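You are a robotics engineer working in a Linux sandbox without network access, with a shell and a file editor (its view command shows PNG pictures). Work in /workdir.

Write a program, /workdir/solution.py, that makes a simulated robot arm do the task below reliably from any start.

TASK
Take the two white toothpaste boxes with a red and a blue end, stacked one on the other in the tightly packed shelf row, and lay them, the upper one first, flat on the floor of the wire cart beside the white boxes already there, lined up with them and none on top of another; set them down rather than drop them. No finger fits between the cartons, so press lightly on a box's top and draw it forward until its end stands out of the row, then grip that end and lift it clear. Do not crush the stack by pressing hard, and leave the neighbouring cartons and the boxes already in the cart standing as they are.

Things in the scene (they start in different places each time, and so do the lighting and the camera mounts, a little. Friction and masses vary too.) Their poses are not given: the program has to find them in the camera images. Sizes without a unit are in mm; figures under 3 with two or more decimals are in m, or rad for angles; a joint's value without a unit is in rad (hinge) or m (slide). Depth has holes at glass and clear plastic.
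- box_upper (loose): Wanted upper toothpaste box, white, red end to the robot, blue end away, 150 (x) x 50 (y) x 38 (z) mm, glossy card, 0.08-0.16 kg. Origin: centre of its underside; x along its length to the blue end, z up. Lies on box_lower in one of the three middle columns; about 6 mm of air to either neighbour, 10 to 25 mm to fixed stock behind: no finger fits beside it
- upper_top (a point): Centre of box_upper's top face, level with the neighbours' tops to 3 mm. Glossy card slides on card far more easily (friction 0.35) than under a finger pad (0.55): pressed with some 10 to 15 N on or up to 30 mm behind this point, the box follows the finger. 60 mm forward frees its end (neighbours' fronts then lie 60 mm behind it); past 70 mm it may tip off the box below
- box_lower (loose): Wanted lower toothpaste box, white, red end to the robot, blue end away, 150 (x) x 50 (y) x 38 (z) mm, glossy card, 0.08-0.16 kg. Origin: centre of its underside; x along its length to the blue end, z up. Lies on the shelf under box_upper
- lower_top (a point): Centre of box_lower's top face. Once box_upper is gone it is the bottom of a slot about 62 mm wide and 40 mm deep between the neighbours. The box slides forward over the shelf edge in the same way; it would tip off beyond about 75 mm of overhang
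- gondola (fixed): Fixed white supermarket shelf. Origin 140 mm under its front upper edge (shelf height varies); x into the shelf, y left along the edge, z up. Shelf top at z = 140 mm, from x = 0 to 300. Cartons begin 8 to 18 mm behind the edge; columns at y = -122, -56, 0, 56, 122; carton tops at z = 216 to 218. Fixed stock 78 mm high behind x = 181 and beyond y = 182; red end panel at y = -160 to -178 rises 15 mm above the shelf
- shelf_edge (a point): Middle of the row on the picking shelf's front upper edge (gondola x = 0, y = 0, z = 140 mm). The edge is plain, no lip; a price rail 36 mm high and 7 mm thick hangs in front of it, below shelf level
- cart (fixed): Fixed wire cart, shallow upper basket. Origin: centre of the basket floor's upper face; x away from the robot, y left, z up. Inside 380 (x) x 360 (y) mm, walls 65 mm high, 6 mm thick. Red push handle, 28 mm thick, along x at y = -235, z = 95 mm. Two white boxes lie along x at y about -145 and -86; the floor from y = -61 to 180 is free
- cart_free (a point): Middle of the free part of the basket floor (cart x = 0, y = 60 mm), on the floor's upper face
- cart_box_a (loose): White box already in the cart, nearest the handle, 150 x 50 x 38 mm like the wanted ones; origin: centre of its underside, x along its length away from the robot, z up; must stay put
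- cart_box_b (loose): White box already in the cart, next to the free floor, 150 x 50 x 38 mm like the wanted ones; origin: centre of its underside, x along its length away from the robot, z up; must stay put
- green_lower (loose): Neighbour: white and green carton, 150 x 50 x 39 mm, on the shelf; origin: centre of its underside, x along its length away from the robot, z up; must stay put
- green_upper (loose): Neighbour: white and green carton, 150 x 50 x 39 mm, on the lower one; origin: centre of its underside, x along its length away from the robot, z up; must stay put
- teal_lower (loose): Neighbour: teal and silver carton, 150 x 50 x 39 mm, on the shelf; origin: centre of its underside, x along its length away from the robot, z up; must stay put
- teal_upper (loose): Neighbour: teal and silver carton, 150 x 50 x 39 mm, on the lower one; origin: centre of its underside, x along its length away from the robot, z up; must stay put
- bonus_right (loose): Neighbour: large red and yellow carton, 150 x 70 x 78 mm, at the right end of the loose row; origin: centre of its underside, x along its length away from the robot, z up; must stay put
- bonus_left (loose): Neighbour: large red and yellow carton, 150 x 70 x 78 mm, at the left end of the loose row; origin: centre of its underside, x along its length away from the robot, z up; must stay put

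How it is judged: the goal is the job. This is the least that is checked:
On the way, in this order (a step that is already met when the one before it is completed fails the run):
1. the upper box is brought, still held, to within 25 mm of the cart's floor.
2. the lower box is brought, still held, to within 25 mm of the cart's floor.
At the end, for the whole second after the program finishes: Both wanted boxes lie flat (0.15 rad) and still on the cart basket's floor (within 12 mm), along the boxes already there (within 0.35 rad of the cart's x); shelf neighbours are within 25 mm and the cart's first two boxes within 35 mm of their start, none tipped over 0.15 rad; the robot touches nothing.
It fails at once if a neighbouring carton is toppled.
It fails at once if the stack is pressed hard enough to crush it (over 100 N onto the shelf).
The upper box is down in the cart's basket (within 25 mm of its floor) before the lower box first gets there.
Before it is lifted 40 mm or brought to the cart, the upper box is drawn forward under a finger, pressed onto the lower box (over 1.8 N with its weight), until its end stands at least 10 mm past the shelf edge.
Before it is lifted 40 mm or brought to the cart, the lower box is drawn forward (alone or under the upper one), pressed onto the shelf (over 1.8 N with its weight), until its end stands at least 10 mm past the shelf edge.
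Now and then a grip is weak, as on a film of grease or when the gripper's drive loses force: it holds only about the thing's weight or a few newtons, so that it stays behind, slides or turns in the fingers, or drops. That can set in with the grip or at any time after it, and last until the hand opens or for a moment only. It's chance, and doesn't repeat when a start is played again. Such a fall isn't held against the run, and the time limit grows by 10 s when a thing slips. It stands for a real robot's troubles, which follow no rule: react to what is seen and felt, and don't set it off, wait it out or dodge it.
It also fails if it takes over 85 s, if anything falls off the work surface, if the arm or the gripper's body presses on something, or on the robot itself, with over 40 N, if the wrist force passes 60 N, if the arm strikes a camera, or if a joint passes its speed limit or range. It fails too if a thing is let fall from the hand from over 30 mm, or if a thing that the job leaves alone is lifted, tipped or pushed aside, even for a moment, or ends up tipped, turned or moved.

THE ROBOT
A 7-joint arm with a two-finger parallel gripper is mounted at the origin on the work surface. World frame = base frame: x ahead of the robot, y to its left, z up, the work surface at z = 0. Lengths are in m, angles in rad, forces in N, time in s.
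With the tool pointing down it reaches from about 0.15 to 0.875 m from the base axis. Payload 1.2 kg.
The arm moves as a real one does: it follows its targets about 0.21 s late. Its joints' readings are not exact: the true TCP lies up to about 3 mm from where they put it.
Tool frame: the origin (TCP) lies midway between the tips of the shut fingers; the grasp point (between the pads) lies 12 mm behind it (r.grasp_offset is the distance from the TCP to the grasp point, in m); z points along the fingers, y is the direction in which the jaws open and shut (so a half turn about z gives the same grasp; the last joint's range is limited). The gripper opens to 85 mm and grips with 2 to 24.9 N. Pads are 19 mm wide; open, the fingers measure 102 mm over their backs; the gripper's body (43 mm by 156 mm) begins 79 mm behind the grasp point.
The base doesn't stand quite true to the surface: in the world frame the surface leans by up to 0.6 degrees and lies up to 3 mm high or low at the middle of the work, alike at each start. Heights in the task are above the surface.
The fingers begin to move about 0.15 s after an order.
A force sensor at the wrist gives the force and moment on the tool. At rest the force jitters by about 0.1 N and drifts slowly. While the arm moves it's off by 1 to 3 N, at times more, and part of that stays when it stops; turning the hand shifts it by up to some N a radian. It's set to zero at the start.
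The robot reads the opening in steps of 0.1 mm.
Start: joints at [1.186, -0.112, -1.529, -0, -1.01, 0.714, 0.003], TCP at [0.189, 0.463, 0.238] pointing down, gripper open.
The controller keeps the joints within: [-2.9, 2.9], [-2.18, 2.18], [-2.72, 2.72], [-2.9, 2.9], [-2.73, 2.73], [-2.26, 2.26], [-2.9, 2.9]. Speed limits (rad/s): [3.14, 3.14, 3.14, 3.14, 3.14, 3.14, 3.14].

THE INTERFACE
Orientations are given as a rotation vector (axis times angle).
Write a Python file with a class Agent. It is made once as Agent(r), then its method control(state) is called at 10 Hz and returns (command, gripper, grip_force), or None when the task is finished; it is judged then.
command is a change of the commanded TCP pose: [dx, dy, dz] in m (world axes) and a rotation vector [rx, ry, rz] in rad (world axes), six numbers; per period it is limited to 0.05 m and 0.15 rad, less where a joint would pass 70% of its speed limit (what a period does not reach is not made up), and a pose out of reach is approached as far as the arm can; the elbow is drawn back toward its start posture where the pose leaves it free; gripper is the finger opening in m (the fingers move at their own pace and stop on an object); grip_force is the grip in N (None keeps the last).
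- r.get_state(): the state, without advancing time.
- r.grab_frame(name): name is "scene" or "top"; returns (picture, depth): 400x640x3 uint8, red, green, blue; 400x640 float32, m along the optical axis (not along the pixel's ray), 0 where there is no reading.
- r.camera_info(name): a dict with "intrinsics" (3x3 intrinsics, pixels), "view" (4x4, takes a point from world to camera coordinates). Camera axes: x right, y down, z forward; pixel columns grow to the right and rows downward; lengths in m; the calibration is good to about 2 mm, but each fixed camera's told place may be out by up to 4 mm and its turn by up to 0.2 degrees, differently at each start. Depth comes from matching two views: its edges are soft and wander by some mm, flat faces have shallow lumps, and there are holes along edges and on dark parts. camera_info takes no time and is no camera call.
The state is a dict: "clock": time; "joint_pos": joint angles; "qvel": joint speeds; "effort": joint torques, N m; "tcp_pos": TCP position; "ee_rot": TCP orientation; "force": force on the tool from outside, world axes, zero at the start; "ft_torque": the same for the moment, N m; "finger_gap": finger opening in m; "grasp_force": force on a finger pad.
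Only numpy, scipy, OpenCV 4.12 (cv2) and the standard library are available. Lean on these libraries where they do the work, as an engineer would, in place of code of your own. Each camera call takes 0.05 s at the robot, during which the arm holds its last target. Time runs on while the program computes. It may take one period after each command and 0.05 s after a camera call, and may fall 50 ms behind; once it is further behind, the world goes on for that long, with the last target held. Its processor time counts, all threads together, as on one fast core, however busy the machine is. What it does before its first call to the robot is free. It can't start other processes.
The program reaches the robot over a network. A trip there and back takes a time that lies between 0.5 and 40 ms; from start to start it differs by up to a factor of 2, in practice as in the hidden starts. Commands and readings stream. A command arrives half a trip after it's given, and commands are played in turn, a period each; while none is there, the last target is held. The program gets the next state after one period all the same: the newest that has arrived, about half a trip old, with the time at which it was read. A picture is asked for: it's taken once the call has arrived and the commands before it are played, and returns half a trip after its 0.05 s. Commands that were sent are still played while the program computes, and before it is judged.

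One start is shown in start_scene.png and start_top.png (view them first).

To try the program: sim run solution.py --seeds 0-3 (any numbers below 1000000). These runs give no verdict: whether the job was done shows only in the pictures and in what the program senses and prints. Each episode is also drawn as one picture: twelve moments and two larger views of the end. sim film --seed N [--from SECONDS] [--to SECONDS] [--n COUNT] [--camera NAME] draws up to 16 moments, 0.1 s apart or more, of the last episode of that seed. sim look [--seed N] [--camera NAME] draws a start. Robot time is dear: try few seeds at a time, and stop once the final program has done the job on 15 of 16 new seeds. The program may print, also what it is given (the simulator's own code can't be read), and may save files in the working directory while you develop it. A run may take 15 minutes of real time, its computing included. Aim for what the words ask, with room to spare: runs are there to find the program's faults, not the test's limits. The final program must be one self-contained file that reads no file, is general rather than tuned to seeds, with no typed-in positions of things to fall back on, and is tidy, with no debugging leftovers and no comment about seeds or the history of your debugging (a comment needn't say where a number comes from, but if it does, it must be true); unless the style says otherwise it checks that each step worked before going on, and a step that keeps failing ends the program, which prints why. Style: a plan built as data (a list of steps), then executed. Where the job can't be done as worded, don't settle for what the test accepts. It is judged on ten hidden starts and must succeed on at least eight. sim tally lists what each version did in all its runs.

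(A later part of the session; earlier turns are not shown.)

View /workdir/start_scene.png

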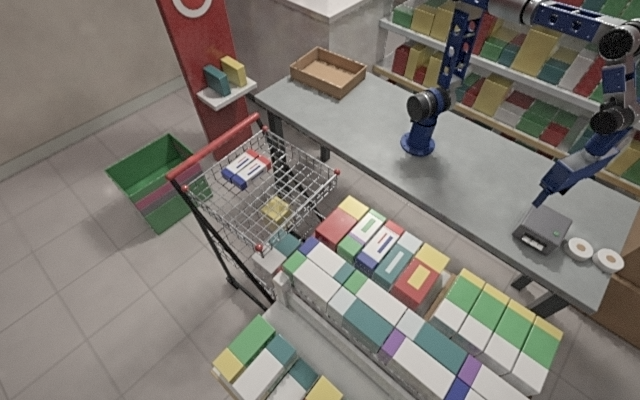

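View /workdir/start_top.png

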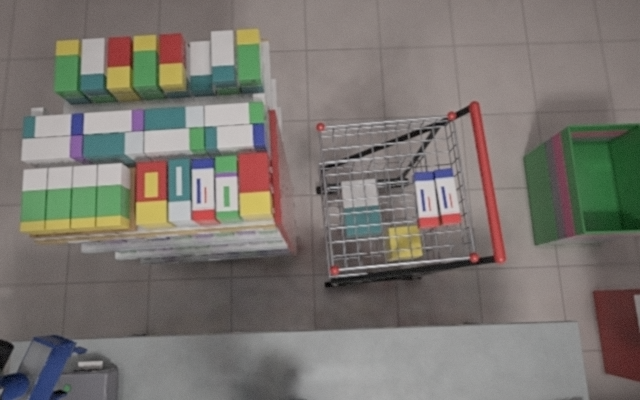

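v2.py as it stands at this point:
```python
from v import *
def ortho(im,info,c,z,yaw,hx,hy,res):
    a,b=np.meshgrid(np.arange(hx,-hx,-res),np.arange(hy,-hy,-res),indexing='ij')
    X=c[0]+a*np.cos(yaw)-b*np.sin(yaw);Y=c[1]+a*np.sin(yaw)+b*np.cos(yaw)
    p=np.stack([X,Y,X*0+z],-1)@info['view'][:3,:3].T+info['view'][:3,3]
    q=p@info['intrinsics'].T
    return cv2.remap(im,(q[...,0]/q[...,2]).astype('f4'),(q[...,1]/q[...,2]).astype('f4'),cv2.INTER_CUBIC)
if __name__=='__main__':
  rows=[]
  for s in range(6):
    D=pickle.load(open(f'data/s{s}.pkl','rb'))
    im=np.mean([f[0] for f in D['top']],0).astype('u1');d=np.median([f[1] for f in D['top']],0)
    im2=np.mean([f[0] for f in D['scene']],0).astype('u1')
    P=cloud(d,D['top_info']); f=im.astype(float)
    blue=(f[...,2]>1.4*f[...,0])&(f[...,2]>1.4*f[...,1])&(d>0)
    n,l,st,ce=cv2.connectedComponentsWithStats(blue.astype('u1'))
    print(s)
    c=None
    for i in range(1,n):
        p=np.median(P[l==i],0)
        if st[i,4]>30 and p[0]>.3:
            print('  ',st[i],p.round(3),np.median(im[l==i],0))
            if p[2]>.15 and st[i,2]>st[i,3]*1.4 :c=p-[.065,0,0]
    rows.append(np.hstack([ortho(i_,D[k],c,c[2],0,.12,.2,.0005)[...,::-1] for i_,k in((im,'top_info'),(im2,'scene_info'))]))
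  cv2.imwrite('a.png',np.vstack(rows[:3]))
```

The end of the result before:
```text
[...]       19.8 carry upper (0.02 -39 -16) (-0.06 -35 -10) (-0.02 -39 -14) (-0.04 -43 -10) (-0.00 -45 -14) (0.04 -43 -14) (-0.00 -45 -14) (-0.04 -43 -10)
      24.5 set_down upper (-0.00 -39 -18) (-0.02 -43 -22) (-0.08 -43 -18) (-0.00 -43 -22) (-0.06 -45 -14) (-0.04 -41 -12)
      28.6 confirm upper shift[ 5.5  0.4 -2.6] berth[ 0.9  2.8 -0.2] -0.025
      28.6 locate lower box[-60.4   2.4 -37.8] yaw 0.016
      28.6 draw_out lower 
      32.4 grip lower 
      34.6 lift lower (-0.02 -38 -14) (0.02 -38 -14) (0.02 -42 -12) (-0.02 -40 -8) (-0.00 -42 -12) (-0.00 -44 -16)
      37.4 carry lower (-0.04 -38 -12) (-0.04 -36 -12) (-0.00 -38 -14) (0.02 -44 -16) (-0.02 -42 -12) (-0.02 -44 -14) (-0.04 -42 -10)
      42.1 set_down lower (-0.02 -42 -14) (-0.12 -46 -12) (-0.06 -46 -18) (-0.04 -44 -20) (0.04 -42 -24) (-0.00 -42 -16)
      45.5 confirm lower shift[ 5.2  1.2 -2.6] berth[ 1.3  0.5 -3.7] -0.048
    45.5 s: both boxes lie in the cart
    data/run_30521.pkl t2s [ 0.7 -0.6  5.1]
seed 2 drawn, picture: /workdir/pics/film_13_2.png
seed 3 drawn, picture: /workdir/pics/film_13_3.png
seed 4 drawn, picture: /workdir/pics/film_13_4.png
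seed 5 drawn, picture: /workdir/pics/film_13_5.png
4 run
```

```bash
cd /workdir; cat > tr.py <<'E'
import pickle,sys,numpy as np
from scipy.spatial.transform import Rotation as R
np.set_printoptions(precision=1,suppress=True,linewidth=200)
log,fr,info=pickle.load(open('data/run_%s.pkl'%sys.argv[1],'rb'))
for st,p,n in log[::int(sys.argv[4]) if len(sys.argv)>4 else 1]:
  if float(sys.argv[2])<st['clock']<float(sys.argv[3]): print('%.2f'%st['clock'],n[:5],st['tcp_pos']*1e3,(st['tcp_pos']-p)*1e3,((R.from_rotvec(st['ee_rot'])*R.from_euler('y',np.pi)).as_euler('ZYX')*1e3).astype(int),st['force'],(st['ft_torque']*1e3).astype(int),round(st['finger_gap']*1e3,1),round(st['grasp_force'],1))
E
python3 tr.py 58118 3 12 2;  python3 tr.py 58118 14 27
cat > v6.py <<'E'
from v2 import *
from scipy.spatial.transform import Rotation as R
import glob
np.set_printoptions(precision=1,suppress=True,linewidth=200)
out=[]
for f in sorted(glob.glob('data/run_*')):
    log,fr,info=pickle.load(open(f,'rb'));I=info['scene']
    L=[x for x in fr if x[0]=='look']
    _,t,st,_,rgb,d,sh,_=L[2]
    def pr(p):
        q=((p-sh)@I['view'][:3,:3].T+I['view'][:3,3])@I['intrinsics'].T;return q[...,:2]/q[...,2:]
    M=(R.from_rotvec(st['ee_rot'])*R.from_euler('y',np.pi)).as_matrix();W=lambda p:pr(np.array(p)*1e-3@M.T+st['tcp_pos'])
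    c=np.round(W([0,0,80]));S=9
    im=cv2.resize(cv2.getRectSubPix(rgb,(81,81),tuple(c)),None,fx=S,fy=S,interpolation=cv2.INTER_CUBIC)[...,::-1].copy()
    im=cv2.convertScaleAbs(im,alpha=1.6)
    E=[([21.5,-78,96],[21.5,-78,135]),([-21.5,78,135],[-21.5,78,96]),([21.5,78,135],[21.5,78,96]),([-16,78,90.5],[16,78,90.5]),([21.5,73,90.5],[21.5,45,90.5]),([21.5,-50,90.5],[21.5,-73,90.5]),([-9.5,8.5,0],[9.5,8.5,0]),([9.5,8.5,0],[9.5,-8.5,0]),([0,0,170],[0,0,230])]
    for e in E:
        p=((W(e)-c+40.5)*S).astype(int);cv2.line(im,tuple(p[0]),tuple(p[1]),(0,255,255),1)
    out.append(im)
    for x in L[2:4]:
        D=np.zeros((400,640));D[:330,:560]=x[5]/1e4
        P=(cloud(D,info[x[3]])+x[6]-st['tcp_pos'])@M*1e3
        X,Y,Z=P.reshape(-1,3).T
        if x[3]=='scene':print(f,'front',np.median(X[(abs(X)<40)&(abs(Y)<60)&(Z>110)&(Z<140)]),'side',np.median(Y[(abs(X)<10)&(abs(Y-78)<20)&(Z>110)&(Z<140)]))
        print('  top',np.median(Z[(abs(X)<10)&(abs(abs(Y)-55)<12)&(Z>140)&(Z<200)]))
cv2.imwrite('a.png',np.vstack([np.hstack(out[:2]),np.hstack(out[2:4])]))
E
python3 v6.py
```

View /workdir/a.png

```text
3.33 draw_ [429.5 267.3 253.6] [-14.9   1.5   1.1] [-87 -12  -2] [-0.8 -0.5  0.1] [-10   0  14] 0.4 0.0
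3.53 draw_ [431.5 268.1 250.5] [-50.    6.1   0.7] [-81  -8  -6] [-0.  -0.5  0. ] [-24  27  17] 0.4 0.0
3.73 draw_ [455.5 266.4 250.3] [-74.4   9.3   4. ] [-79  -9  -4] [-1.6 -1.5 -0.1] [-5 18  4] 0.4 0.0
3.93 draw_ [495.9 262.  247.9] [-82.3   9.7   5.2] [-80  -7  -3] [0.3 0.3 0.8] [ 1 14 17] 0.4 0.0
4.13 draw_ [543.5 257.1 244.3] [-71.8   8.5   4.3] [-78  -4  -3] [-1.8 -1.3 -0.1] [-4 -1 15] 0.4 0.0
4.33 draw_ [589.8 249.7 240.6] [-40.4   2.7   1.7] [-81  -3  -1] [ 0.4 -0.1 -0.7] [0 1 9] 0.4 0.0
4.53 draw_ [620.3 245.6 237.7] [-10.   -1.4   7.6] [-82  -2   0] [-1.7 -0.5  0.3] [-17 -26  11] 0.4 0.0
4.73 draw_ [629.1 245.9 235.3] [-1.2 -1.2  8.4] [-83  -1   0] [ 0.1 -0.8  0.9] [ -2 -22   2] 0.4 0.0
4.93 draw_ [631.4 247.  232.3] [ 1.2 -0.   5.3] [-83  -4   1] [-1.  -0.5 -0.2] [ 4 -5 10] 0.4 0.0
5.13 draw_ [630.1 246.5 228.7] [-0.1 -0.5  1.8] [-83   0   0] [-1.2 -1.  -0.3] [-15  25   8] 0.4 0.0
5.33 draw_ [630.3 246.6 227.5] [ 0.1 -0.4  3.2] [-84   0   0] [-0.8 -0.5 -0.2] [-2  3 13] 0.4 0.0
5.53 draw_ [630.3 246.8 226. ] [ 0.1 -0.2  4.3] [-83   0   0] [-1.3 -0.4  0.2] [-4  6 12] 0.4 0.0
5.73 draw_ [630.3 247.  223.6] [ 0.  -0.1  4.5] [-83   0   0] [-0.5 -0.8  0.2] [-5 -1 10] 0.4 0.0
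5.93 draw_ [630.2 247.  220.9] [ 0.  -0.   4.3] [-83   0   0] [-1.1 -1.  -0.2] [-5 -5 13] 0.4 0.0
6.13 draw_ [630.3 247.  219.1] [ 0.1 -0.   4.4] [-85   0   0] [-1.6 -0.8  4.2] [-97 184   8] 0.4 2.2
6.33 draw_ [630.3 247.  219. ] [ 0.1 -0.   4.3] [-87   0   0] [-3.2 -1.5  9.7] [-233  505   12] 0.4 4.9
6.53 draw_ [630.3 247.  218.9] [ 8.1 -0.7  4.3] [-88   0   0] [-3.6 -1.8 11.6] [-293  625   10] 0.4 5.8
6.73 draw_ [630.3 247.  219. ] [16.  -1.4  4.4] [-86  -9   1] [-1.2 -1.3 10. ] [-230  202    5] 0.4 5.1
6.93 draw_ [629.9 247.4 219.1] [23.5 -1.6  4.7] [-85 -25   5] [ 1.8 -1.8  8.7] [-258 -415   20] 0.4 4.1
7.13 draw_ [623.6 249.2 219.1] [25.3 -0.5  5.1] [-85 -29   7] [ 2.6 -0.8  8.3] [ -85 -462   25] 0.4 4.1
7.33 draw_ [615.9 250.2 219.1] [25.5 -0.2  5.5] [-84 -30   8] [ 1.5 -0.5  8.2] [ -83 -482    9] 0.4 4.3
7.53 draw_ [608.2 251.  219.2] [25.8 -0.   5.8] [-84 -31   9] [ 2.3 -0.9  9.2] [ -77 -503   10] 0.4 4.4
7.73 draw_ [600.5 251.9 219.2] [26.1  0.1  6.1] [-84 -32   9] [ 1.8 -0.9  8.6] [ -66 -527   18] 0.4 4.6
7.93 draw_ [592.8 252.7 219.2] [26.3  0.3  6.3] [-84 -32  10] [ 1.6 -1.1  9.4] [ -73 -535   14] 0.4 4.8
8.13 draw_ [585.1 253.5 219.2] [25.1  0.6  6.5] [-85 -33  10] [ 2.2 -0.6 10.2] [ -74 -556   20] 0.4 4.9
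8.33 draw_ [577.5 254.3 219.2] [19.2  1.2  6.6] [-84 -33  11] [ 2.2 -0.7 10.1] [ -78 -552   16] 0.4 5.0
8.53 draw_ [573.1 254.8 219.2] [16.7  1.5  6.8] [-84 -34  11] [ 2.7 -0.5 10.3] [ -78 -571   17] 0.4 5.1
8.73 draw_ [571.2 255.  219.2] [15.1  1.8  7. ] [-85 -34  11] [ 2.9 -1.   9.7] [ -85 -580   12] 0.4 5.2
8.93 draw_ [569.9 255.2 219.2] [6.7 1.  6. ] [-85 -35  12] [ 2.6 -0.7 10.4] [ -78 -584   15] 0.4 5.3
9.13 draw_ [569.8 255.2 219.2] [-0.6  0.1  4.9] [-85 -33  10] [ 1.8 -1.3 10.7] [-133 -440    5] 0.4 5.6
9.33 draw_ [569.9 255.2 219.1] [-0.5  0.1 -7.4] [-83 -16   3] [-0.3 -1.1 11.5] [-136   -5   11] 0.4 5.8
9.53 draw_ [569.9 255.2 219.3] [ -0.5   0.1 -26.2] [-88  -4   0] [-0.5 -1.4  2.4] [-139   12    6] 0.4 1.2
9.73 locat [568.1 256.3 229.8] [  1.6   1.  -19.2] [-82   4  -2] [-0.3 -1.6 -0.5] [ 3  5 14] 0.4 0.0
9.93 locat [570.  255.5 243.3] [29.4 -1.5 -5.8] [-84   1   0] [-0.8 -1.  -0.1] [-9 -1 13] 0.4 0.0
10.13 locat [559.7 255.5 249.1] [58.5 -4.   0.1] [-86  -2   1] [-0.4 -1.5  0.3] [ -4 -10   9] 0.4 0.0
10.33 locat [529.  257.8 250.1] [67.  -4.2  1. ] [-86  -1   1] [ 0.2 -1.3 -0.7] [-5 -7  4] 0.4 0.0
10.53 locat [490.  260.3 250.9] [53.9 -3.2  1.8] [-86   0   0] [-0.5  0.8 -1.2] [-12  -1   0] 0.4 0.0
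10.73 locat [454.1 263.3 251.2] [22.  -0.5  2.1] [-85   1   0] [-1.1 -0.5 -0.1] [-19  19  10] 0.4 0.0
10.93 locat [436.  265.2 250.3] [3.8 1.4 1.2] [-81   0   0] [-1.1 -0.7  0.4] [-8 10  9] 0.4 0.0
11.13 locat [432.7 264.2 249.2] [0.6 0.4 0.1] [-83   0   0] [-0.8 -0.5 -0. ] [-10  -1   5] 0.4 0.0
11.33 locat [432.6 263.3 249. ] [ 0.4 -0.5 -0.1] [-85   0   0] [-1.1 -0.4 -0.2] [-10   1  12] 0.4 0.0
11.53 locat [433.3 262.  249. ] [ 1.1 -1.8 -0.1] [-88   0   0] [-0.7 -0.6 -0.1] [-10  -1   5] 0.4 0.0
11.73 locat [433.1 262.4 249.1] [ 0.9 -1.4 -0. ] [-86   0   0] [-0.7 -0.4  0. ] [-1  8  9] 0.4 0.0
11.93 locat [432.5 263.3 249.1] [ 0.3 -0.5 -0. ] [-84   0   0] [-0.5 -0.5  0.3] [-1  0  7] 0.4 0.0
14.01 grip  [507.1 260.8 232.1] [ 0.1 -0.5  2.1] [-88   0   0] [-1.1 -0.8  0. ] [-8  0  2] 72.0 0.0
14.11 grip  [507.1 261.  231.6] [ 0.  -0.3  4.6] [-87   0   0] [-0.3 -0.5  0. ] [-13  -2   5] 72.0 0.0
14.21 grip  [507.1 261.1 231.2] [ 0.1 -0.2  8.5] [-87   0   0] [-0.9 -0.6 -0. ] [-13   6  12] 72.0 0.0
14.31 grip  [507.1 261.2 230.1] [ 0.1 -0.  12.7] [-87   0   0] [-0.2 -0.2 -0.4] [-1 -2  3] 72.0 0.0
14.41 grip  [507.1 261.3 227.6] [ 0.1  0.  16. ] [-87   0   0] [-0.5 -0.9  0. ] [-9  1 14] 72.0 0.0
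14.51 grip  [507.1 261.3 223.7] [ 0.1 -0.  17.9] [-87   0   0] [-0.9 -0.8 -0.3] [2 3 9] 72.0 0.0
14.61 grip  [507.1 261.3 219. ] [ 0.  -0.  18.5] [-87   0   0] [-0.8 -0.1  0.1] [ 0  3 10] 72.0 0.0
14.71 grip  [507.  261.3 213.6] [ 0.  -0.  17.4] [-87   0   0] [-0.2  0.1  0.1] [-2  0 14] 72.0 0.0
14.81 grip  [507.  261.3 208.1] [ 0.  -0.  14.9] [-87   0   0] [-0.8 -0.4 -0.1] [-5  1 10] 72.0 0.0
14.91 grip  [507.  261.3 202.9] [ 0.  -0.  10.8] [-87   0   0] [-1.5 -0.4  0.3] [ 0  8 13] 72.0 0.0
15.01 grip  [507.  261.2 198.4] [-0.  -0.   6.3] [-87   0   0] [-1.2 -0.8  0.3] [  0 -10  11] 72.0 0.0
15.11 grip  [507.  261.2 195.2] [-0.  -0.   3.1] [-87   0   0] [-1.6 -0.   0.2] [-8 -4  6] 72.0 0.0
15.21 grip  [507.  261.3 193.4] [ 0.  -0.   1.3] [-87   0   0] [-0.6  0.  -0.2] [-1  1 12] 72.0 0.0
15.31 grip  [507.1 261.3 192.7] [0.1 0.  0.6] [-87   0   0] [-0.9 -0.5  0.3] [-5  4  9] 72.0 0.0
15.41 grip  [507.1 261.3 192.4] [0.1 0.  0.4] [-87   0   0] [-0.8 -0.5  0.2] [-5  0 11] 72.0 0.0
15.51 grip  [507.1 261.3 192.3] [0.1 0.  0.2] [-87   0   0] [-0.9 -0.3  0.2] [-4  3 13] 71.8 0.0
15.61 grip  [507.1 261.3 192.2] [0.1 0.  0.2] [-87   0   0] [-0.9 -0.4  0.3] [-10 -10   7] 63.0 0.0
15.71 grip  [506.9 260.7 192.1] [-0.1 -0.5  0. ] [-89   0  -1] [-1.  -1.2  0.4] [-107   54   16] 50.5 0.5
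15.81 grip  [507.2 261.1 192.2] [ 0.2 -0.1  0.1] [-90   0   0] [-0.9 -0.1  0.3] [33 33 17] 50.0 24.7
15.91 lift  [507.2 261.1 192.2] [ 0.2 -0.2 -1.9] [-90   0   0] [-0.8 -0.3  0.3] [-29   3  12] 50.0 24.7
16.01 lift  [507.2 261.1 192.2] [ 0.2 -0.2 -7.3] [-90   0   0] [-0.9 -0.3  0.3] [-5 12 16] 50.0 24.7
16.21 lift  [507.2 261.1 192.2] [  0.2  -0.2 -15. ] [-89   0   0] [-0.6 -0.4 -0. ] [ -8 -14   6] 50.0 24.7
16.31 lift  [507.1 261.  192.2] [  0.1  -0.2 -24.1] [-88   0   0] [-0.6 -0.3 -0.4] [-7 -4 10] 50.0 24.7
16.41 lift  [504.7 259.8 195.2] [ -2.3  -1.5 -30.7] [-87   7  -5] [-0.6 -1.2 -0.9] [-40  63   9] 50.0 24.7
16.61 lift  [506.7 261.  208.8] [ -0.3  -0.3 -26.3] [-87   3  -2] [-0.8 -0.3 -0.9] [-5  9 14] 50.0 24.7
16.71 lift  [506.5 260.9 214.4] [ -0.5  -0.4 -28.4] [-87   3  -2] [-1.6 -0.9 -1.5] [-5 28  8] 50.0 24.7
16.81 lift  [506.8 261.1 222.2] [ -0.2  -0.2 -25.9] [-87   2  -1] [-1.  -1.1 -0.8] [-5 25 11] 50.0 24.7
17.00 lift  [507.4 261.4 237.6] [  0.4   0.1 -12.4] [-87   0   0] [ 0.1 -1.2 -1. ] [-12  22  18] 50.0 24.7
17.10 lift  [507.  261.2 241.9] [ 0.  -0.1 -8.2] [-87   0   0] [-0.4  0.6 -1.2] [-13  29  10] 50.0 24.7
17.20 lift  [507.1 261.2 245.7] [ 0.1 -0.  -4.4] [-87   0   0] [-1.3 -0.5 -1.1] [-2 19 18] 50.0 24.7
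17.30 lift  [507.1 261.3 248.3] [ 0.1 -0.  -1.8] [-87   0   0] [-0.8 -0.4 -0.6] [-9 20  6] 50.0 24.7
17.40 carry [507.  261.3 249.3] [-2.   2.4 -0.8] [-87   0   0] [-0.9 -0.3 -0.9] [ 0 27 15] 50.0 24.7
17.59 carry [507.  261.2 249.9] [-7.9  9.1 -0.2] [-87   0   0] [-0.5 -0.5 -1. ] [-3 27  8] 50.0 24.7
17.69 carry [507.1 261.2 250.2] [-17.   19.9   0.1] [-86   0   0] [-0.9 -0.6 -1. ] [ 1 19 16] 50.0 24.7
17.79 carry [507.8 260.6 251.2] [-28.6  33.7   1.1] [-81   0   0] [-1.1 -0.7 -1.2] [ 7 34 11] 50.0 24.7
17.98 carry [518.7 247.7 251.8] [-24.3  41.2   1.7] [-86  -1   2] [-1.2  0.1 -0.1] [-9 26 11] 50.0 24.7
18.08 carry [525.3 238.7 251.2] [-15.4  58.8   1.1] [-92   0   0] [-1.3  0.2 -0.4] [41 63 16] 50.0 24.7
18.18 carry [532.2 230.6 250.6] [-6.  80.3  0.5] [-85  -1   1] [ 0.7 -1.1 -0.7] [32 28 10] 50.0 24.7
18.38 carry [544.5 191.5 251.4] [ 9.  73.5  1.3] [-95  -6  -1] [ 1.  -2.2 -0.9] [14 18  5] 50.0 24.7
18.48 carry [541.7 179.  250.7] [ 9.  95.1  0.6] [-89   0   0] [ 0.5  0.6 -1.9] [-4  4 11] 50.0 24.7
18.58 carry [539.2 160.2 250.6] [  9.6 111.8   0.5] [-81   1   2] [ 0.   1.  -1.4] [ 9 19 15] 50.0 24.7
18.78 carry [536.6 101.  251.2] [ 8.2 89.1  1.1] [-91   0  -3] [ 1.1  1.4 -0.4] [35 50 13] 50.0 24.7
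18.88 carry [534.9  85.  251.2] [  7.5 109.8   1.1] [-92  -1   1] [ 0.3 -1.  -1.9] [-60 -12  10] 50.0 7.4
18.98 carry [533.   60.4 251.3] [ 5.6 85.2  1.2] [-89  -1   2] [-0.1  0.7 -2.6] [-25  10  10] 49.8 24.9
19.18 carry [530.6  -4.3 251.2] [ 3.1 20.5  1.1] [-97   0  -5] [-0.8 -2.3 -1.3] [-191    3    8] 49.8 24.9
19.27 carry [529.2 -17.7 251.1] [1.8 7.1 1. ] [-98   0  -2] [-0.4 -1.7 -0.8] [-36  32   8] 49.8 24.9
19.38 carry [528.5 -21.3 250.7] [1.  3.5 0.6] [-98   0   1] [-0.9  0.  -1.5] [-2 27  3] 49.8 24.9
19.48 carry [528.  -23.1 250.4] [0.6 4.7 0.3] [-99   0   1] [-0.8 -0.5 -0.8] [-5 22 11] 49.8 24.9
19.67 carry [527.6 -23.8 250.2] [ 0.3 12.4  0.1] [-98   0   1] [-0.7 -0.6 -0.8] [-9 29 15] 49.8 24.9
19.77 carry [527.6 -24.5 250.2] [ 0.4 24.7  0.1] [-97   0   1] [-0.7 -0.3 -0.6] [ 1 28  6] 49.8 24.9
19.87 carry [527.5 -26.3 250.2] [ 0.5 39.7  0.1] [-95   0   0] [-1.   0.1 -1. ] [ 0 22 11] 49.8 24.9
20.06 carry [526.5 -42.3 250.2] [-0.4 43.7  0.1] [-103    0    0] [-1.  -0.1 -0.3] [-3 24 10] 49.8 24.9
20.16 carry [525.8 -52.2 249.8] [-0.9 56.1 -0.2] [-107    0   -1] [-0.5 -0.9 -0.3] [-63  33  10] 49.8 24.9
20.26 carry [525.8 -60.7 248.9] [-0.6 71.5 -1.2] [-98   2   0] [-0.6 -0.4 -1.2] [-81  57   9] 49.8 24.9
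20.46 carry [525.5 -98.9 249. ] [-0.7 57.9 -1. ] [-105    1   -3] [-1.   0.5  0.1] [-11   9   9] 49.8 24.9
20.56 carry [ 526.1 -108.4  249.5] [ 0.2 73.  -0.6] [-101    1    1] [-0.5  1.2 -0.8] [137   4  13] 49.8 24.9
20.66 carry [ 527.4 -122.8  249.8] [ 1.7 82.5 -0.3] [-93   0   2] [-0.3  1.2  0.4] [ 8 25 16] 49.8 24.9
20.86 carry [ 526.4 -169.7  249.5] [ 0.9 57.9 -0.5] [-106   -1   -5] [-1.5 -4.5 -1.5] [-259   89    7] 49.8 24.9
20.96 carry [ 526.4 -179.6  249.9] [ 1.  68.  -0.2] [-101    0    3] [ 1.2  0.1 -0.4] [188 -46  26] 49.8 24.9
21.06 carry [ 527.5 -193.9  250. ] [ 2.4 70.5 -0. ] [-100    0    3] [-0.3  1.5  0.4] [ 75 -26  13] 49.8 24.9
21.25 carry [ 525.  -236.5  249.8] [-0.  40.9 -0.3] [-110    0   -5] [-3.9 -3.4 -1.7] [-436  199    0] 49.8 24.9
21.35 carry [ 526.3 -244.9  250.1] [ 1.3 40.9 -0. ] [-108   -1    3] [-0.2  2.  -0.5] [188 -74  16] 49.8 24.9
21.45 carry [ 526.1 -255.5  250.1] [ 1.2 33.3 -0. ] [-104    1    3] [-1.4 -0.2 -0.9] [41  4  9] 49.8 24.9
21.64 set_d [ 525.9 -279.6  250. ] [0.9 9.2 2.5] [-110   -3    0] [-1.7 -0.  -1.1] [-5 -6 11] 49.8 24.9
21.74 set_d [ 523.2 -286.4  250.1] [-1.7  2.4  9.6] [-117    2   -2] [-1.2 -1.1 -0.4] [-63  48  13] 49.8 24.9
21.84 set_d [ 524.3 -286.4  249.6] [-0.7  2.4 20.2] [-109    1    2] [ 0.3 -0.8 -0.9] [33 -4  5] 49.8 24.9
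22.03 set_d [ 527.1 -289.4  247. ] [ 2.1 -0.6 31.8] [-110   -7   -1] [-0.1 -1.  -0.1] [-7 15 10] 49.8 24.9
22.13 set_d [ 526.4 -289.3  242.2] [ 1.4 -0.5 43.7] [-110   -4    0] [-0.9 -1.1  0.9] [-7 19  4] 49.8 24.9
22.23 set_d [ 525.8 -289.1  232.8] [ 0.9 -0.3 52.7] [-110   -2    0] [-0.7 -1.6 -0.7] [ 4  7 16] 49.8 24.9
22.43 set_d [ 524.5 -288.5  207.2] [-0.4  0.3 46.7] [-110    2    1] [-1.3 -0.5 -1.1] [ 4 47 10] 49.8 24.9
22.53 set_d [ 525.6 -289.2  198.4] [ 0.6 -0.4 57.7] [-110   -1    0] [-0.4 -1.1 -0.4] [-8 14 10] 49.8 24.9
22.63 set_d [ 525.6 -289.2  184.7] [ 0.6 -0.4 63.6] [-110   -1    0] [-0.3 -1.   0.4] [ 0 30  9] 49.8 24.9
22.83 set_d [ 524.3 -288.5  151.4] [-0.7  0.3 48.8] [-110    3    1] [-2.1 -0.4 -2.1] [ 8 47 15] 49.8 24.9
22.93 set_d [ 525.7 -289.3  141.1] [ 0.7 -0.5 55.2] [-110   -1    0] [-0.8 -1.3 -1. ] [-4 11 15] 49.8 24.9
23.03 set_d [ 526.  -289.4  126.8] [ 1.  -0.6 55. ] [-110   -2    0] [-1.8 -1.1 -0.8] [-8 21  9] 49.8 24.9
23.23 set_d [ 524.5 -288.6   96.6] [-0.5  0.2 35.9] [-110    2    1] [ 0.3 -1.1 -1.1] [ 5 37 12] 49.8 24.9
23.32 set_d [ 525.4 -289.2   87.3] [ 0.4 -0.4 33.8] [-110    0    0] [-0.6 -0.3 -0.5] [-11  13   8] 49.8 24.9
23.43 set_d [ 525.6 -289.3   76.8] [ 0.7 -0.5 25.8] [-110   -1    0] [-0.6 -0.7 -0.5] [-7 20 14] 49.8 24.9
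23.62 set_d [ 524.7 -288.7   59.2] [-0.3  0.1  8.2] [-110    1    0] [-0.3 -0.4 -0.2] [-2 35 16] 49.8 24.9
23.72 set_d [ 525.  -288.9   55.4] [ 0.  -0.1  4.3] [-110    0    0] [-0.7 -0.5 -0.4] [-8 13 16] 49.8 24.9
23.82 set_d [ 525.1 -289.    53.1] [ 0.1 -0.2  2. ] [-110    0    0] [-0.9 -0.8 -0.5] [-3 30  9] 49.8 24.9
23.92 set_d [ 525.1 -289.    52. ] [ 0.2 -0.2  2.3] [-110    0    0] [-1.1 -0.9 -0.6] [ 0 31 11] 49.8 24.9
24.11 set_d [ 525.1 -289.    51.4] [ 0.2 -0.2  3. ] [-110    0    0] [-0.7 -0.3 -0.4] [ 0 30  9] 49.8 24.9
24.21 set_d [ 525.2 -289.    51.1] [ 0.2 -0.2  3.9] [-110    0    0] [-0.7 -0.6 -0.3] [ 0 26  8] 49.8 24.9
24.31 set_d [ 525.1 -289.    50.1] [ 0.1 -0.2  4.3] [-110    0    0] [-0.9 -0.8 -1. ] [-7 28  3] 49.8 24.9
24.41 set_d [ 525.  -289.    48.9] [ 0.1 -0.2  4.4] [-110    0    0] [-0.9 -0.8 -0.7] [ 8 22 11] 49.8 24.9
24.51 set_d [ 525.  -288.9   47.6] [ 0.  -0.1  4.4] [-110    0    0] [-0.8 -0.9 -0.7] [ 0 32  8] 49.8 24.9
24.61 set_d [ 525.  -288.9   46.4] [ 0.  -0.1  4.4] [-110    0    0] [-0.7 -0.6 -1. ] [-6 25 13] 49.8 24.9
24.71 set_d [ 525.  -288.9   45.1] [ 0.  -0.1  4.4] [-110    0    0] [-1.3 -1.1 -0.9] [ 4 28  7] 49.8 24.9
24.81 set_d [ 525.  -288.9   43.8] [ 0.  -0.1  4.4] [-110    0    0] [-0.9 -0.2 -1. ] [-3 22  8] 49.8 24.9
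24.91 set_d [ 525.  -288.9   42.5] [ 0.  -0.1  4.4] [-110    0    0] [-1.  -0.1 -0.7] [-1 32  9] 49.8 24.9
25.01 set_d [ 525.  -288.9   41.2] [ 0.  -0.1  4.5] [-110    0    0] [-0.8  0.  -0.6] [13 27 15] 49.8 24.9
25.11 set_d [ 525.  -289.    39.9] [ 0.  -0.2  4.5] [-110    0    0] [-0.9 -0.6 -1.3] [-3 30  7] 49.8 24.9
25.21 set_d [ 525.  -289.    38.6] [ 0.1 -0.2  4.5] [-110    0    0] [-1.1 -0.3 -0. ] [-13 -22   4] 49.8 24.9
25.31 set_d [ 526.3 -289.7   38. ] [ 1.4 -0.9  5.2] [-109   -4   -1] [-1.2 -0.1  0.1] [-20 -61  18] 49.8 24.9
25.41 set_d [ 527.2 -290.2   37.3] [ 2.3 -1.4  0. ] [-109   -6   -2] [-1.7 -0.1  2.6] [ -55 -180   25] 49.8 24.9
25.51 set_d [ 527.3 -290.2   36.6] [ 2.3 -1.4 -0.7] [-110   -6   -2] [-1.9 -0.4  3.7] [ -80 -225   15] 49.8 24.9
25.61 set_d [ 527.  -290.    35.9] [ 2.1 -1.2 -1.4] [-111   -5   -2] [-1.2 -0.4  2.9] [ -89 -271   12] 49.8 24.9
25.71 set_d [ 527. -290.   36.] [ 2.  -1.2 -1.3] [-112   -5   -2] [ 0.7 -1.3  0.9] [ -71 -193    4] 50.0 2.3
25.81 set_d [ 521.6 -287.1   35. ] [-3.3  1.7 -2.4] [-112   10    4] [-2.   0.2  0. ] [36 87 15] 58.4 0.0
25.91 set_d [ 523.9 -288.3   35.1] [-1.1  0.5 -5.7] [-111    3    1] [-0.4 -1.  -0.3] [ -8 -26  14] 61.5 0.0
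26.01 set_d [ 522.5 -287.6   35.1] [ -2.5   1.2 -14.4] [-111    7    3] [-0.8 -0.6 -0.1] [-2  8  6] 61.9 0.0
26.11 set_d [ 523.9 -288.4   35.1] [ -1.1   0.4 -25.7] [-111    2    1] [-0.6 -1.2  0.1] [-27 -27   5] 62.0 0.0
26.21 set_d [ 522.1 -287.3   36.6] [ -2.9   1.5 -35.5] [-111    8    3] [-1.3 -0.3 -0.5] [-3  4 17] 62.0 0.0
26.31 set_d [ 521.8 -287.2   44.3] [ -3.2   1.6 -36.6] [-110    9    4] [-1.8 -0.8 -0.6] [-10   9  13] 62.0 0.0
26.41 set_d [ 524.3 -288.6   55.4] [ -0.6   0.2 -28.9] [-110    2    0] [-0.4 -0.5  0.2] [7 4 1] 62.0 0.0
26.51 confi [ 525.4 -289.2   66.8] [  0.5  -0.4 -20.6] [-110   -1    0] [-1.1 -0.6  0.1] [-9  7  4] 62.0 0.0
26.61 confi [ 525.3 -289.1   75.9] [  0.4  -0.3 -20.7] [-110    0    0] [-0.2  0.3 -0.1] [ 3  0 14] 62.0 0.0
26.71 confi [ 525.2 -289.    81.6] [  0.3  -0.2 -29.5] [-110    0    0] [-0.6 -0.4 -0.5] [-10   1  13] 61.8 0.0
26.81 confi [ 524.7 -288.7   86.5] [ -0.3   0.1 -44.1] [-110    1    0] [-1.8 -1.4  0.6] [-1 -6 17] 52.9 0.0
26.91 confi [ 524.4 -288.5   94.6] [ -0.6   0.3 -60.2] [-110    2    1] [-1.3 -0.6 -1.1] [-7  4  8] 40.5 0.0
data/run_30521.pkl front 29.445271398500957 side 77.52812456961986
  top 170.9431853496415
  top 170.81194891252608
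data/run_513894.pkl front 28.993323814894275 side 78.57336792780542
  top 171.10010515729806
  top 169.67799719501176
data/run_58118.pkl front 29.49313623032461 side 77.20582119108639
  top 172.2063756501118
  top 169.69531478995592
data/run_995860.pkl front 29.621659837035722 side 77.95639824483813
  top 172.5668818582604
  top 170.17796673028363
```

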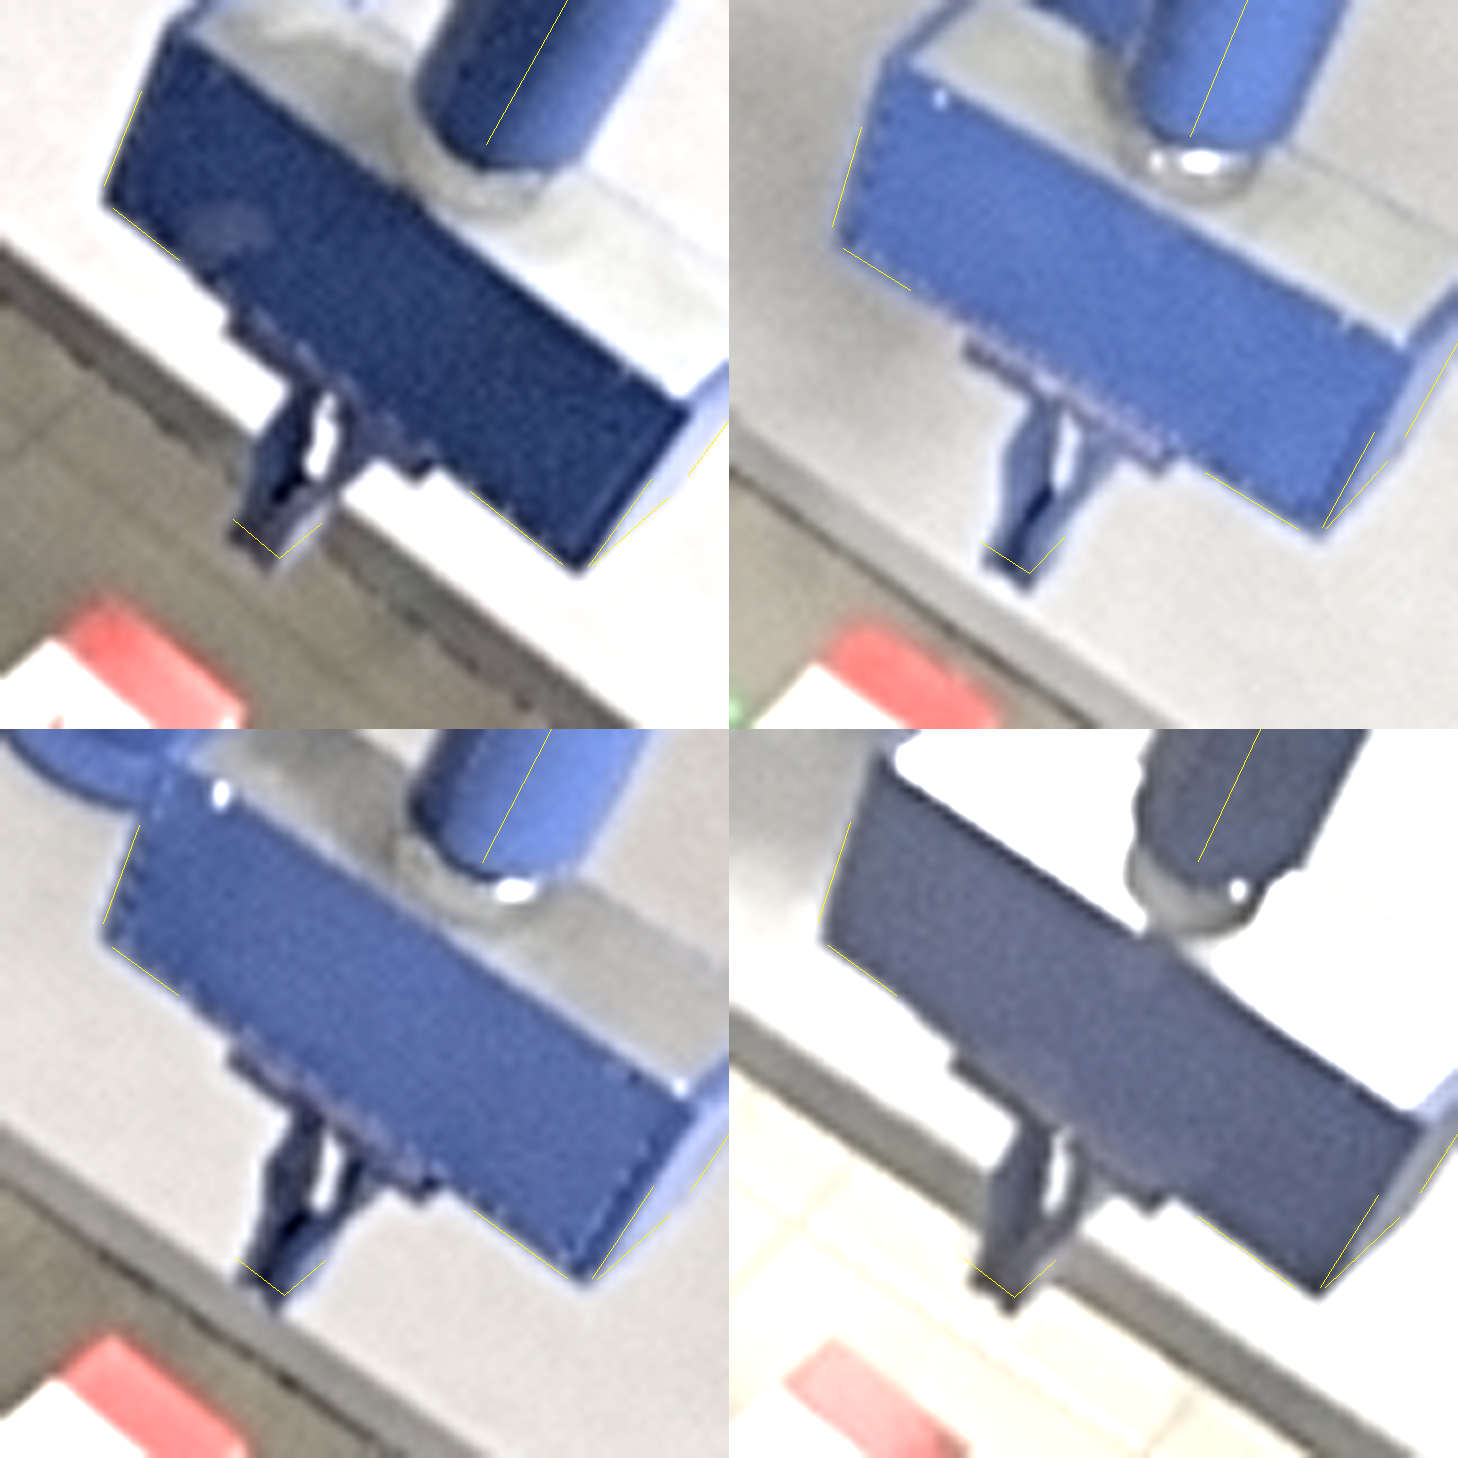

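```bash
cd /workdir; cat > rp.py <<'E'
import pickle,glob,numpy as np,solution as S
np.set_printoptions(precision=1,suppress=True,linewidth=200)
class Rb:
    def __init__(s,info):s.info=info
    def camera_info(s,n):return s.info[n]
    def grab_frame(s,n):return s.f
def cam(info,x):
    r=Rb(info);c=S.Camera(r,x[3]);im=np.zeros((400,640,3),'u1');d=np.zeros((400,640),'f4');h,w=x[5].shape
    im[:h,:w]=x[4];d[:h,:w]=x[5]/1e4;r.f=(im,d);c.snap();c.shift=x[6].copy();return c
if __name__=='__main__':
  for f in sorted(glob.glob('data/run_*')):
    log,fr,info=pickle.load(open(f,'rb'));print(f)
    L=[x for x in fr if x[0]=='look']
    for z in(.0905,.098,.102):
        S.BODY=(.0215,.078,z);c=cam(info,L[2]);h=S.Arm(L[2][2]).hand;ok=S.register_hand(c,h);X,Y,Z=h.to_local(c.cloud()).T*1e3
        print(z,ok,c.shift*1e3,np.median(X[(abs(X)<40)&(abs(Y)<60)&(Z>115)&(Z<150)]).round(1))
    sh=c.shift
    for x in fr:
        if x[0]=='hold' and np.abs(x[2]['qvel']).max()<.06:
            c=cam(info,x);c.shift=sh;h=S.Arm(x[2]).hand
            S.FACE=S.grid(np.linspace(-0.01, 0.066, 40), np.linspace(-0.016, 0.016, 17), [0.0]);S.FACE_BASIS=np.linalg.qr(np.c_[S.print_layers(S.FACE, 0.002)[:,1:], np.ones(len(S.FACE)), S.FACE[:, :2]])[0]
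            b=S.fit_print(c,S.Pose(h.to_world(.0115*S.UP-x[7][1]),h.rot))
            print('   %.1f'%x[1],h.pos*1e3,h.to_local(b.pos)*1e3,'%.3f'%(b.yaw-h.yaw),'%.2f'%x[7][0])
E
python3 rp.py; python3 tr.py 513894 17.5 19.2; python3 tr.py 995860 43 46
```

```text
data/run_30521.pkl
0.0905 True [ 5.1  1.1 -2.6] 29.3
0.098 True [-0.8 -0.  -2.6] 23.5
0.102 True [-3.9 -0.6 -2.6] 20.4
   15.4 [528.3 250.2 180.1] [30.5  1.6 27. ] -0.045 0.00
   16.8 [528.1 250.6 237.7] [31.   1.9 27. ] -0.044 0.00
   22.1 [ 490.5 -320.5   34.4] [32.2 -0.5 27. ] -0.018 0.00
   32.6 [529.1 248.2 142.2] [30.1  0.9 27. ] -0.026 0.00
   34.6 [529.  248.3 237.8] [30.4  1.2 27. ] -0.058 0.00
   39.7 [ 499.4 -248.3   34.5] [31.3 -0.7 27. ] -0.044 0.00
data/run_513894.pkl
0.0905 True [7.  1.7 0.6] 29.0
0.098 True [ 0.5 -0.2  0.6] 22.6
0.102 True [-2.9 -1.2  0.6] 19.1
   15.9 [496.1 196.6 192.1] [29.3  2.1 27. ] -0.029 -0.00
   17.3 [495.9 196.6 249.6] [29.5  2.3 27. ] -0.017 -0.00
   19.0 [539.3  22.3 250.3] [39.4 -3.8 27. ] 0.111 -0.00
   21.3 [ 522.7 -312.8  249.6] [40.6  0.3 23.5] 0.205 0.12
   23.5 [ 522.6 -315.6   53.6] [39.3 -6.5 23.5] 0.158 0.12
   33.7 [496.2 197.6 154. ] [27.1  1.5 27. ] -0.051 -0.00
   35.8 [495.8 197.4 249.8] [27.1  1.6 27. ] -0.051 -0.00
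   38.5 [ 527.4 -238.6  249.7] [28.7  2.7 27. ] -0.057 -0.00
   40.9 [ 527.7 -241.7   36.2] [28.6 -0.8 27. ] -0.052 -0.00
data/run_58118.pkl
0.0905 True [ 9.1 -2.4  3.4] 29.3
0.098 True [ 2.7 -3.5  3.4] 23.0
0.102 True [-0.7 -4.1  3.4] 19.7
   16.1 [507.2 261.1 192.2] [29.5  1.6 27. ] -0.018 0.00
   17.5 [507.  261.3 249.7] [29.6  1.5 27. ] -0.020 0.00
   19.6 [527.8 -23.5 250.3] [39.7 -3.8 27. ] 0.133 0.00
   24.0 [ 525.2 -289.    51.6] [37.4 -6.  25.5] 0.121 0.14
   34.7 [507.1 260.3 154.2] [29.1  0.8 27. ] -0.065 0.00
   36.7 [507.  260.4 249.9] [29.4  0.7 27. ] -0.041 0.00
   42.0 [ 529.  -215.2   34.3] [31.1  0.7 27. ] -0.049 0.00
data/run_995860.pkl
0.0905 True [ 9.2  0.8 -2.4] 29.7
0.098 True [ 3.3 -0.3 -2.4] 23.9
0.102 True [ 0.1 -0.9 -2.4] 20.7
   16.1 [548.6 279.8 198.4] [29.7  3.  27. ] -0.025 0.00
   17.5 [548.4 280.  256. ] [30.1  3.  27. ] -0.021 0.00
   21.0 [ 508.5 -315.5  255.1] [32.1  3.2 27. ] -0.014 0.00
   23.2 [ 508.4 -316.1   36.1] [32.3  1.8 27. ] -0.024 0.00
   34.0 [548.8 279.9 160.4] [28.3  2.3 27. ] -0.064 0.00
   36.0 [548.5 279.9 256.1] [29.2  2.2 27. ] -0.053 0.00
   40.0 [ 517.2 -242.5  205.7] [31.3  1.6 27. ] -0.024 0.00
   41.2 [ 513.6 -242.3  135. ] [39.5 -5.7 19.5] 0.024 -0.08
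   42.9 [ 513.2 -242.3   35.4] [31.3  1.9 27.5] -0.059 -0.00
17.59 carry [497.1 196.2 251.5] [-32.6  31.2   1.6] [35  0  0] [-0.3 -0.4 -1.5] [-35  63   1] 50.1 24.7
17.78 carry [509.7 184.4 251.3] [-28.2  39.5   1.3] [28 -2  1] [ 0.8  0.5 -1.3] [-6 17  0] 50.1 24.7
17.88 carry [516.5 176.  250.7] [-21.9  58.2   0.7] [20  0  0] [-1.2  0.  -2. ] [ 41  86 -39] 50.1 24.7
17.98 carry [525.  168.7 250.3] [-14.   81.    0.4] [29 -1  1] [ 0.5 -0.3 -1.5] [41 39 -3] 50.1 24.7
18.18 carry [537.9 129.5 249.8] [-1.9 74.3 -0.2] [11  0 -1] [ 1.9 -2.1 -1.2] [39  9  9] 49.8 18.2
18.28 carry [540.5 117.2 250.7] [ 1.8 96.2  0.7] [14 -2  1] [ 1.5 -0.  -0.7] [-35   1   8] 50.0 15.6
18.38 carry [542.8  98.4 251.6] [ 4.1 77.4  1.6] [18 -7  4] [-0.5 -0.1  0.1] [ 7  0 12] 50.0 15.5
18.58 carry [543.7  38.1 251.8] [ 5.  17.1  1.8] [-1 -6 -4] [ 0.9 -1.4 -1.4] [-77  -9  11] 50.0 15.5
18.68 carry [541.5  27.1 251.6] [2.7 6.1 1.6] [-3 -2  0] [-0.3 -0.9 -1.3] [-40  17  30] 50.0 15.5
18.78 carry [540.4  24.3 251. ] [1.7 3.3 1. ] [-4 -1  2] [-0.1 -0.7 -1.1] [-5 -6 19] 50.0 15.5
18.88 carry [539.7  22.9 250.5] [1.1 5.3 0.5] [-4  0  2] [ 0.3 -0.3 -1.2] [-5 -7  8] 50.0 15.5
19.07 carry [539.   22.  250.2] [ 0.9 13.9  0.2] [-4  0  1] [ 0.3 -0.5 -1. ] [-5 -8 11] 50.0 15.5
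19.18 carry [538.8  21.5 250.1] [ 1.4 28.2  0.1] [-3  0  1] [ 0.1 -0.7 -0.8] [ 5 -7 15] 50.0 15.5
43.03 set_d [ 513.2 -242.3   35.2] [ 0.2 -0.3  3. ] [-96   0   0] [ 0.1  1.7 -0.9] [44 27 15] 50.4 24.5
43.13 set_d [ 513.2 -242.3   34.8] [ 0.3 -0.3  3.9] [-96   0   0] [ 0.3  1.8 -1. ] [52 26 15] 50.4 24.5
43.23 set_d [ 513.2 -242.3   33.9] [ 0.2 -0.2  4.3] [-96   0   0] [-0.   1.5 -1.2] [53 32 19] 50.4 24.5
43.33 set_d [ 513.1 -242.2   32.7] [ 0.1 -0.2  4.4] [-96   0   0] [ 0.1  1.5 -1.4] [46 36 18] 50.4 24.5
43.43 set_d [ 513.1 -242.2   31.4] [ 0.1 -0.2  4.4] [-96   0   0] [-0.2  1.7 -0.8] [53 33 19] 50.4 24.5
43.53 set_d [ 513.  -242.2   30.1] [ 0.1 -0.2  4.4] [-96   0   0] [ 0.1  1.5 -1. ] [52 21 18] 50.4 24.5
43.63 set_d [ 513.1 -242.2   28.9] [ 0.1 -0.2  4.4] [-96   0   0] [-0.2  1.9 -0.8] [43 41 24] 50.4 24.5
43.73 set_d [ 513.  -242.2   27.6] [ 0.1 -0.2  4.4] [-96   0   0] [ 0.7  1.9 -0.8] [47 34 23] 50.4 24.5
43.83 set_d [ 513.1 -242.2   26.3] [ 0.1 -0.2  4.5] [-96   0   0] [ 0.8  1.8 -1.1] [47 39 21] 50.4 24.5
43.93 set_d [ 513.1 -242.2   25. ] [ 0.1 -0.2  4.5] [-96   0   0] [ 0.2  1.6 -1.2] [48 36 18] 50.4 24.5
44.03 set_d [ 513.  -242.2   23.7] [ 0.1 -0.2  4.5] [-96   0   0] [ 0.3  1.7 -0.9] [55 39 11] 50.4 24.5
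44.13 set_d [ 513.1 -242.2   22.4] [ 0.1 -0.2  4.5] [-96   0   0] [ 0.5  1.6 -1.1] [50 37 21] 50.4 24.5
44.23 set_d [ 513.1 -242.2   21.2] [ 0.1 -0.2  4.6] [-97   0   0] [-0.2  1.8  2. ] [146  89  18] 50.4 24.4
44.33 set_d [ 513.1 -242.2   21.2] [ 0.1 -0.2  0. ] [-97   0   0] [-1.2  1.9  4.6] [260 280  18] 50.4 24.4
44.43 set_d [ 513.5 -242.4   21.1] [ 0.5 -0.3 -0. ] [-95   0   0] [-1.8  2.4  7.7] [402 414  46] 50.4 24.4
44.53 set_d [ 513.5 -242.4   21.1] [ 0.6 -0.4 -0. ] [-94   0   0] [-1.6  2.4  8.2] [411 425  43] 50.4 24.4
44.63 set_d [ 513.5 -242.4   21.1] [ 0.6 -0.4 -0. ] [-94   0   0] [-1.8  2.4  7.2] [399 392  71] 50.5 10.4
44.73 set_d [ 514.8 -243.    20.4] [ 1.8 -1.  -0.8] [-100   -5   -1] [-0.1  1.7 -0.2] [24  7 18] 58.8 0.0
44.83 set_d [ 512.9 -242.1   20.1] [-0.1 -0.1 -4.5] [-99   0   0] [ 0.1  1.9 -0.3] [56 20 16] 61.6 0.0
44.93 set_d [ 513.1 -242.3   20.1] [  0.2  -0.2 -13.2] [-98   0   0] [-0.4  1.6 -0.1] [39 11 15] 61.9 0.0
45.03 set_d [ 512.7 -242.    20. ] [ -0.3   0.  -24.6] [-97   1   0] [-0.2  2.  -0.2] [39 -2 16] 62.0 0.0
45.13 set_d [ 511.2 -241.3   21.2] [ -1.8   0.7 -34.8] [-97   4   1] [ 0.3  1.5 -0.8] [42 -5 22] 62.0 0.0
45.23 set_d [ 509.1 -240.4   27.9] [ -3.9   1.7 -36.8] [-97  10   4] [-0.1  2.4 -0.1] [51 44 13] 62.0 0.0
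45.33 set_d [ 511.8 -241.6   38.8] [ -1.2   0.4 -29.3] [-97   3   1] [0.4 2.  0.8] [36 -1 16] 62.0 0.0
45.43 confi [ 513.4 -242.4   50.4] [  0.5  -0.4 -21.1] [-97  -1   0] [ 0.3  1.8 -0.1] [44  1 16] 62.0 0.0
45.53 confi [ 513.3 -242.4   59.5] [  0.3  -0.3 -21.6] [-97   0   0] [0.4 1.5 0.3] [40  7 25] 62.0 0.0
45.63 confi [ 513.3 -242.3   65.4] [  0.3  -0.3 -31.2] [-96   0   0] [-0.4  1.6  0.2] [38 -2 25] 61.8 0.0
45.73 confi [ 512.6 -242.    70.6] [ -0.3   0.  -46.7] [-96   1   0] [ 0.   1.3 -0.8] [42  2 25] 52.9 0.0
45.83 confi [ 512.3 -241.9   79.2] [ -0.7   0.2 -63.5] [-96   2   1] [0.8 0.6 0.6] [48  4 12] 40.5 0.0
45.93 confi [ 512.5 -242.    92.8] [ -0.5   0.1 -79.5] [-96   2   1] [-0.1  2.5  0.9] [52  7 25] 27.6 0.0
```

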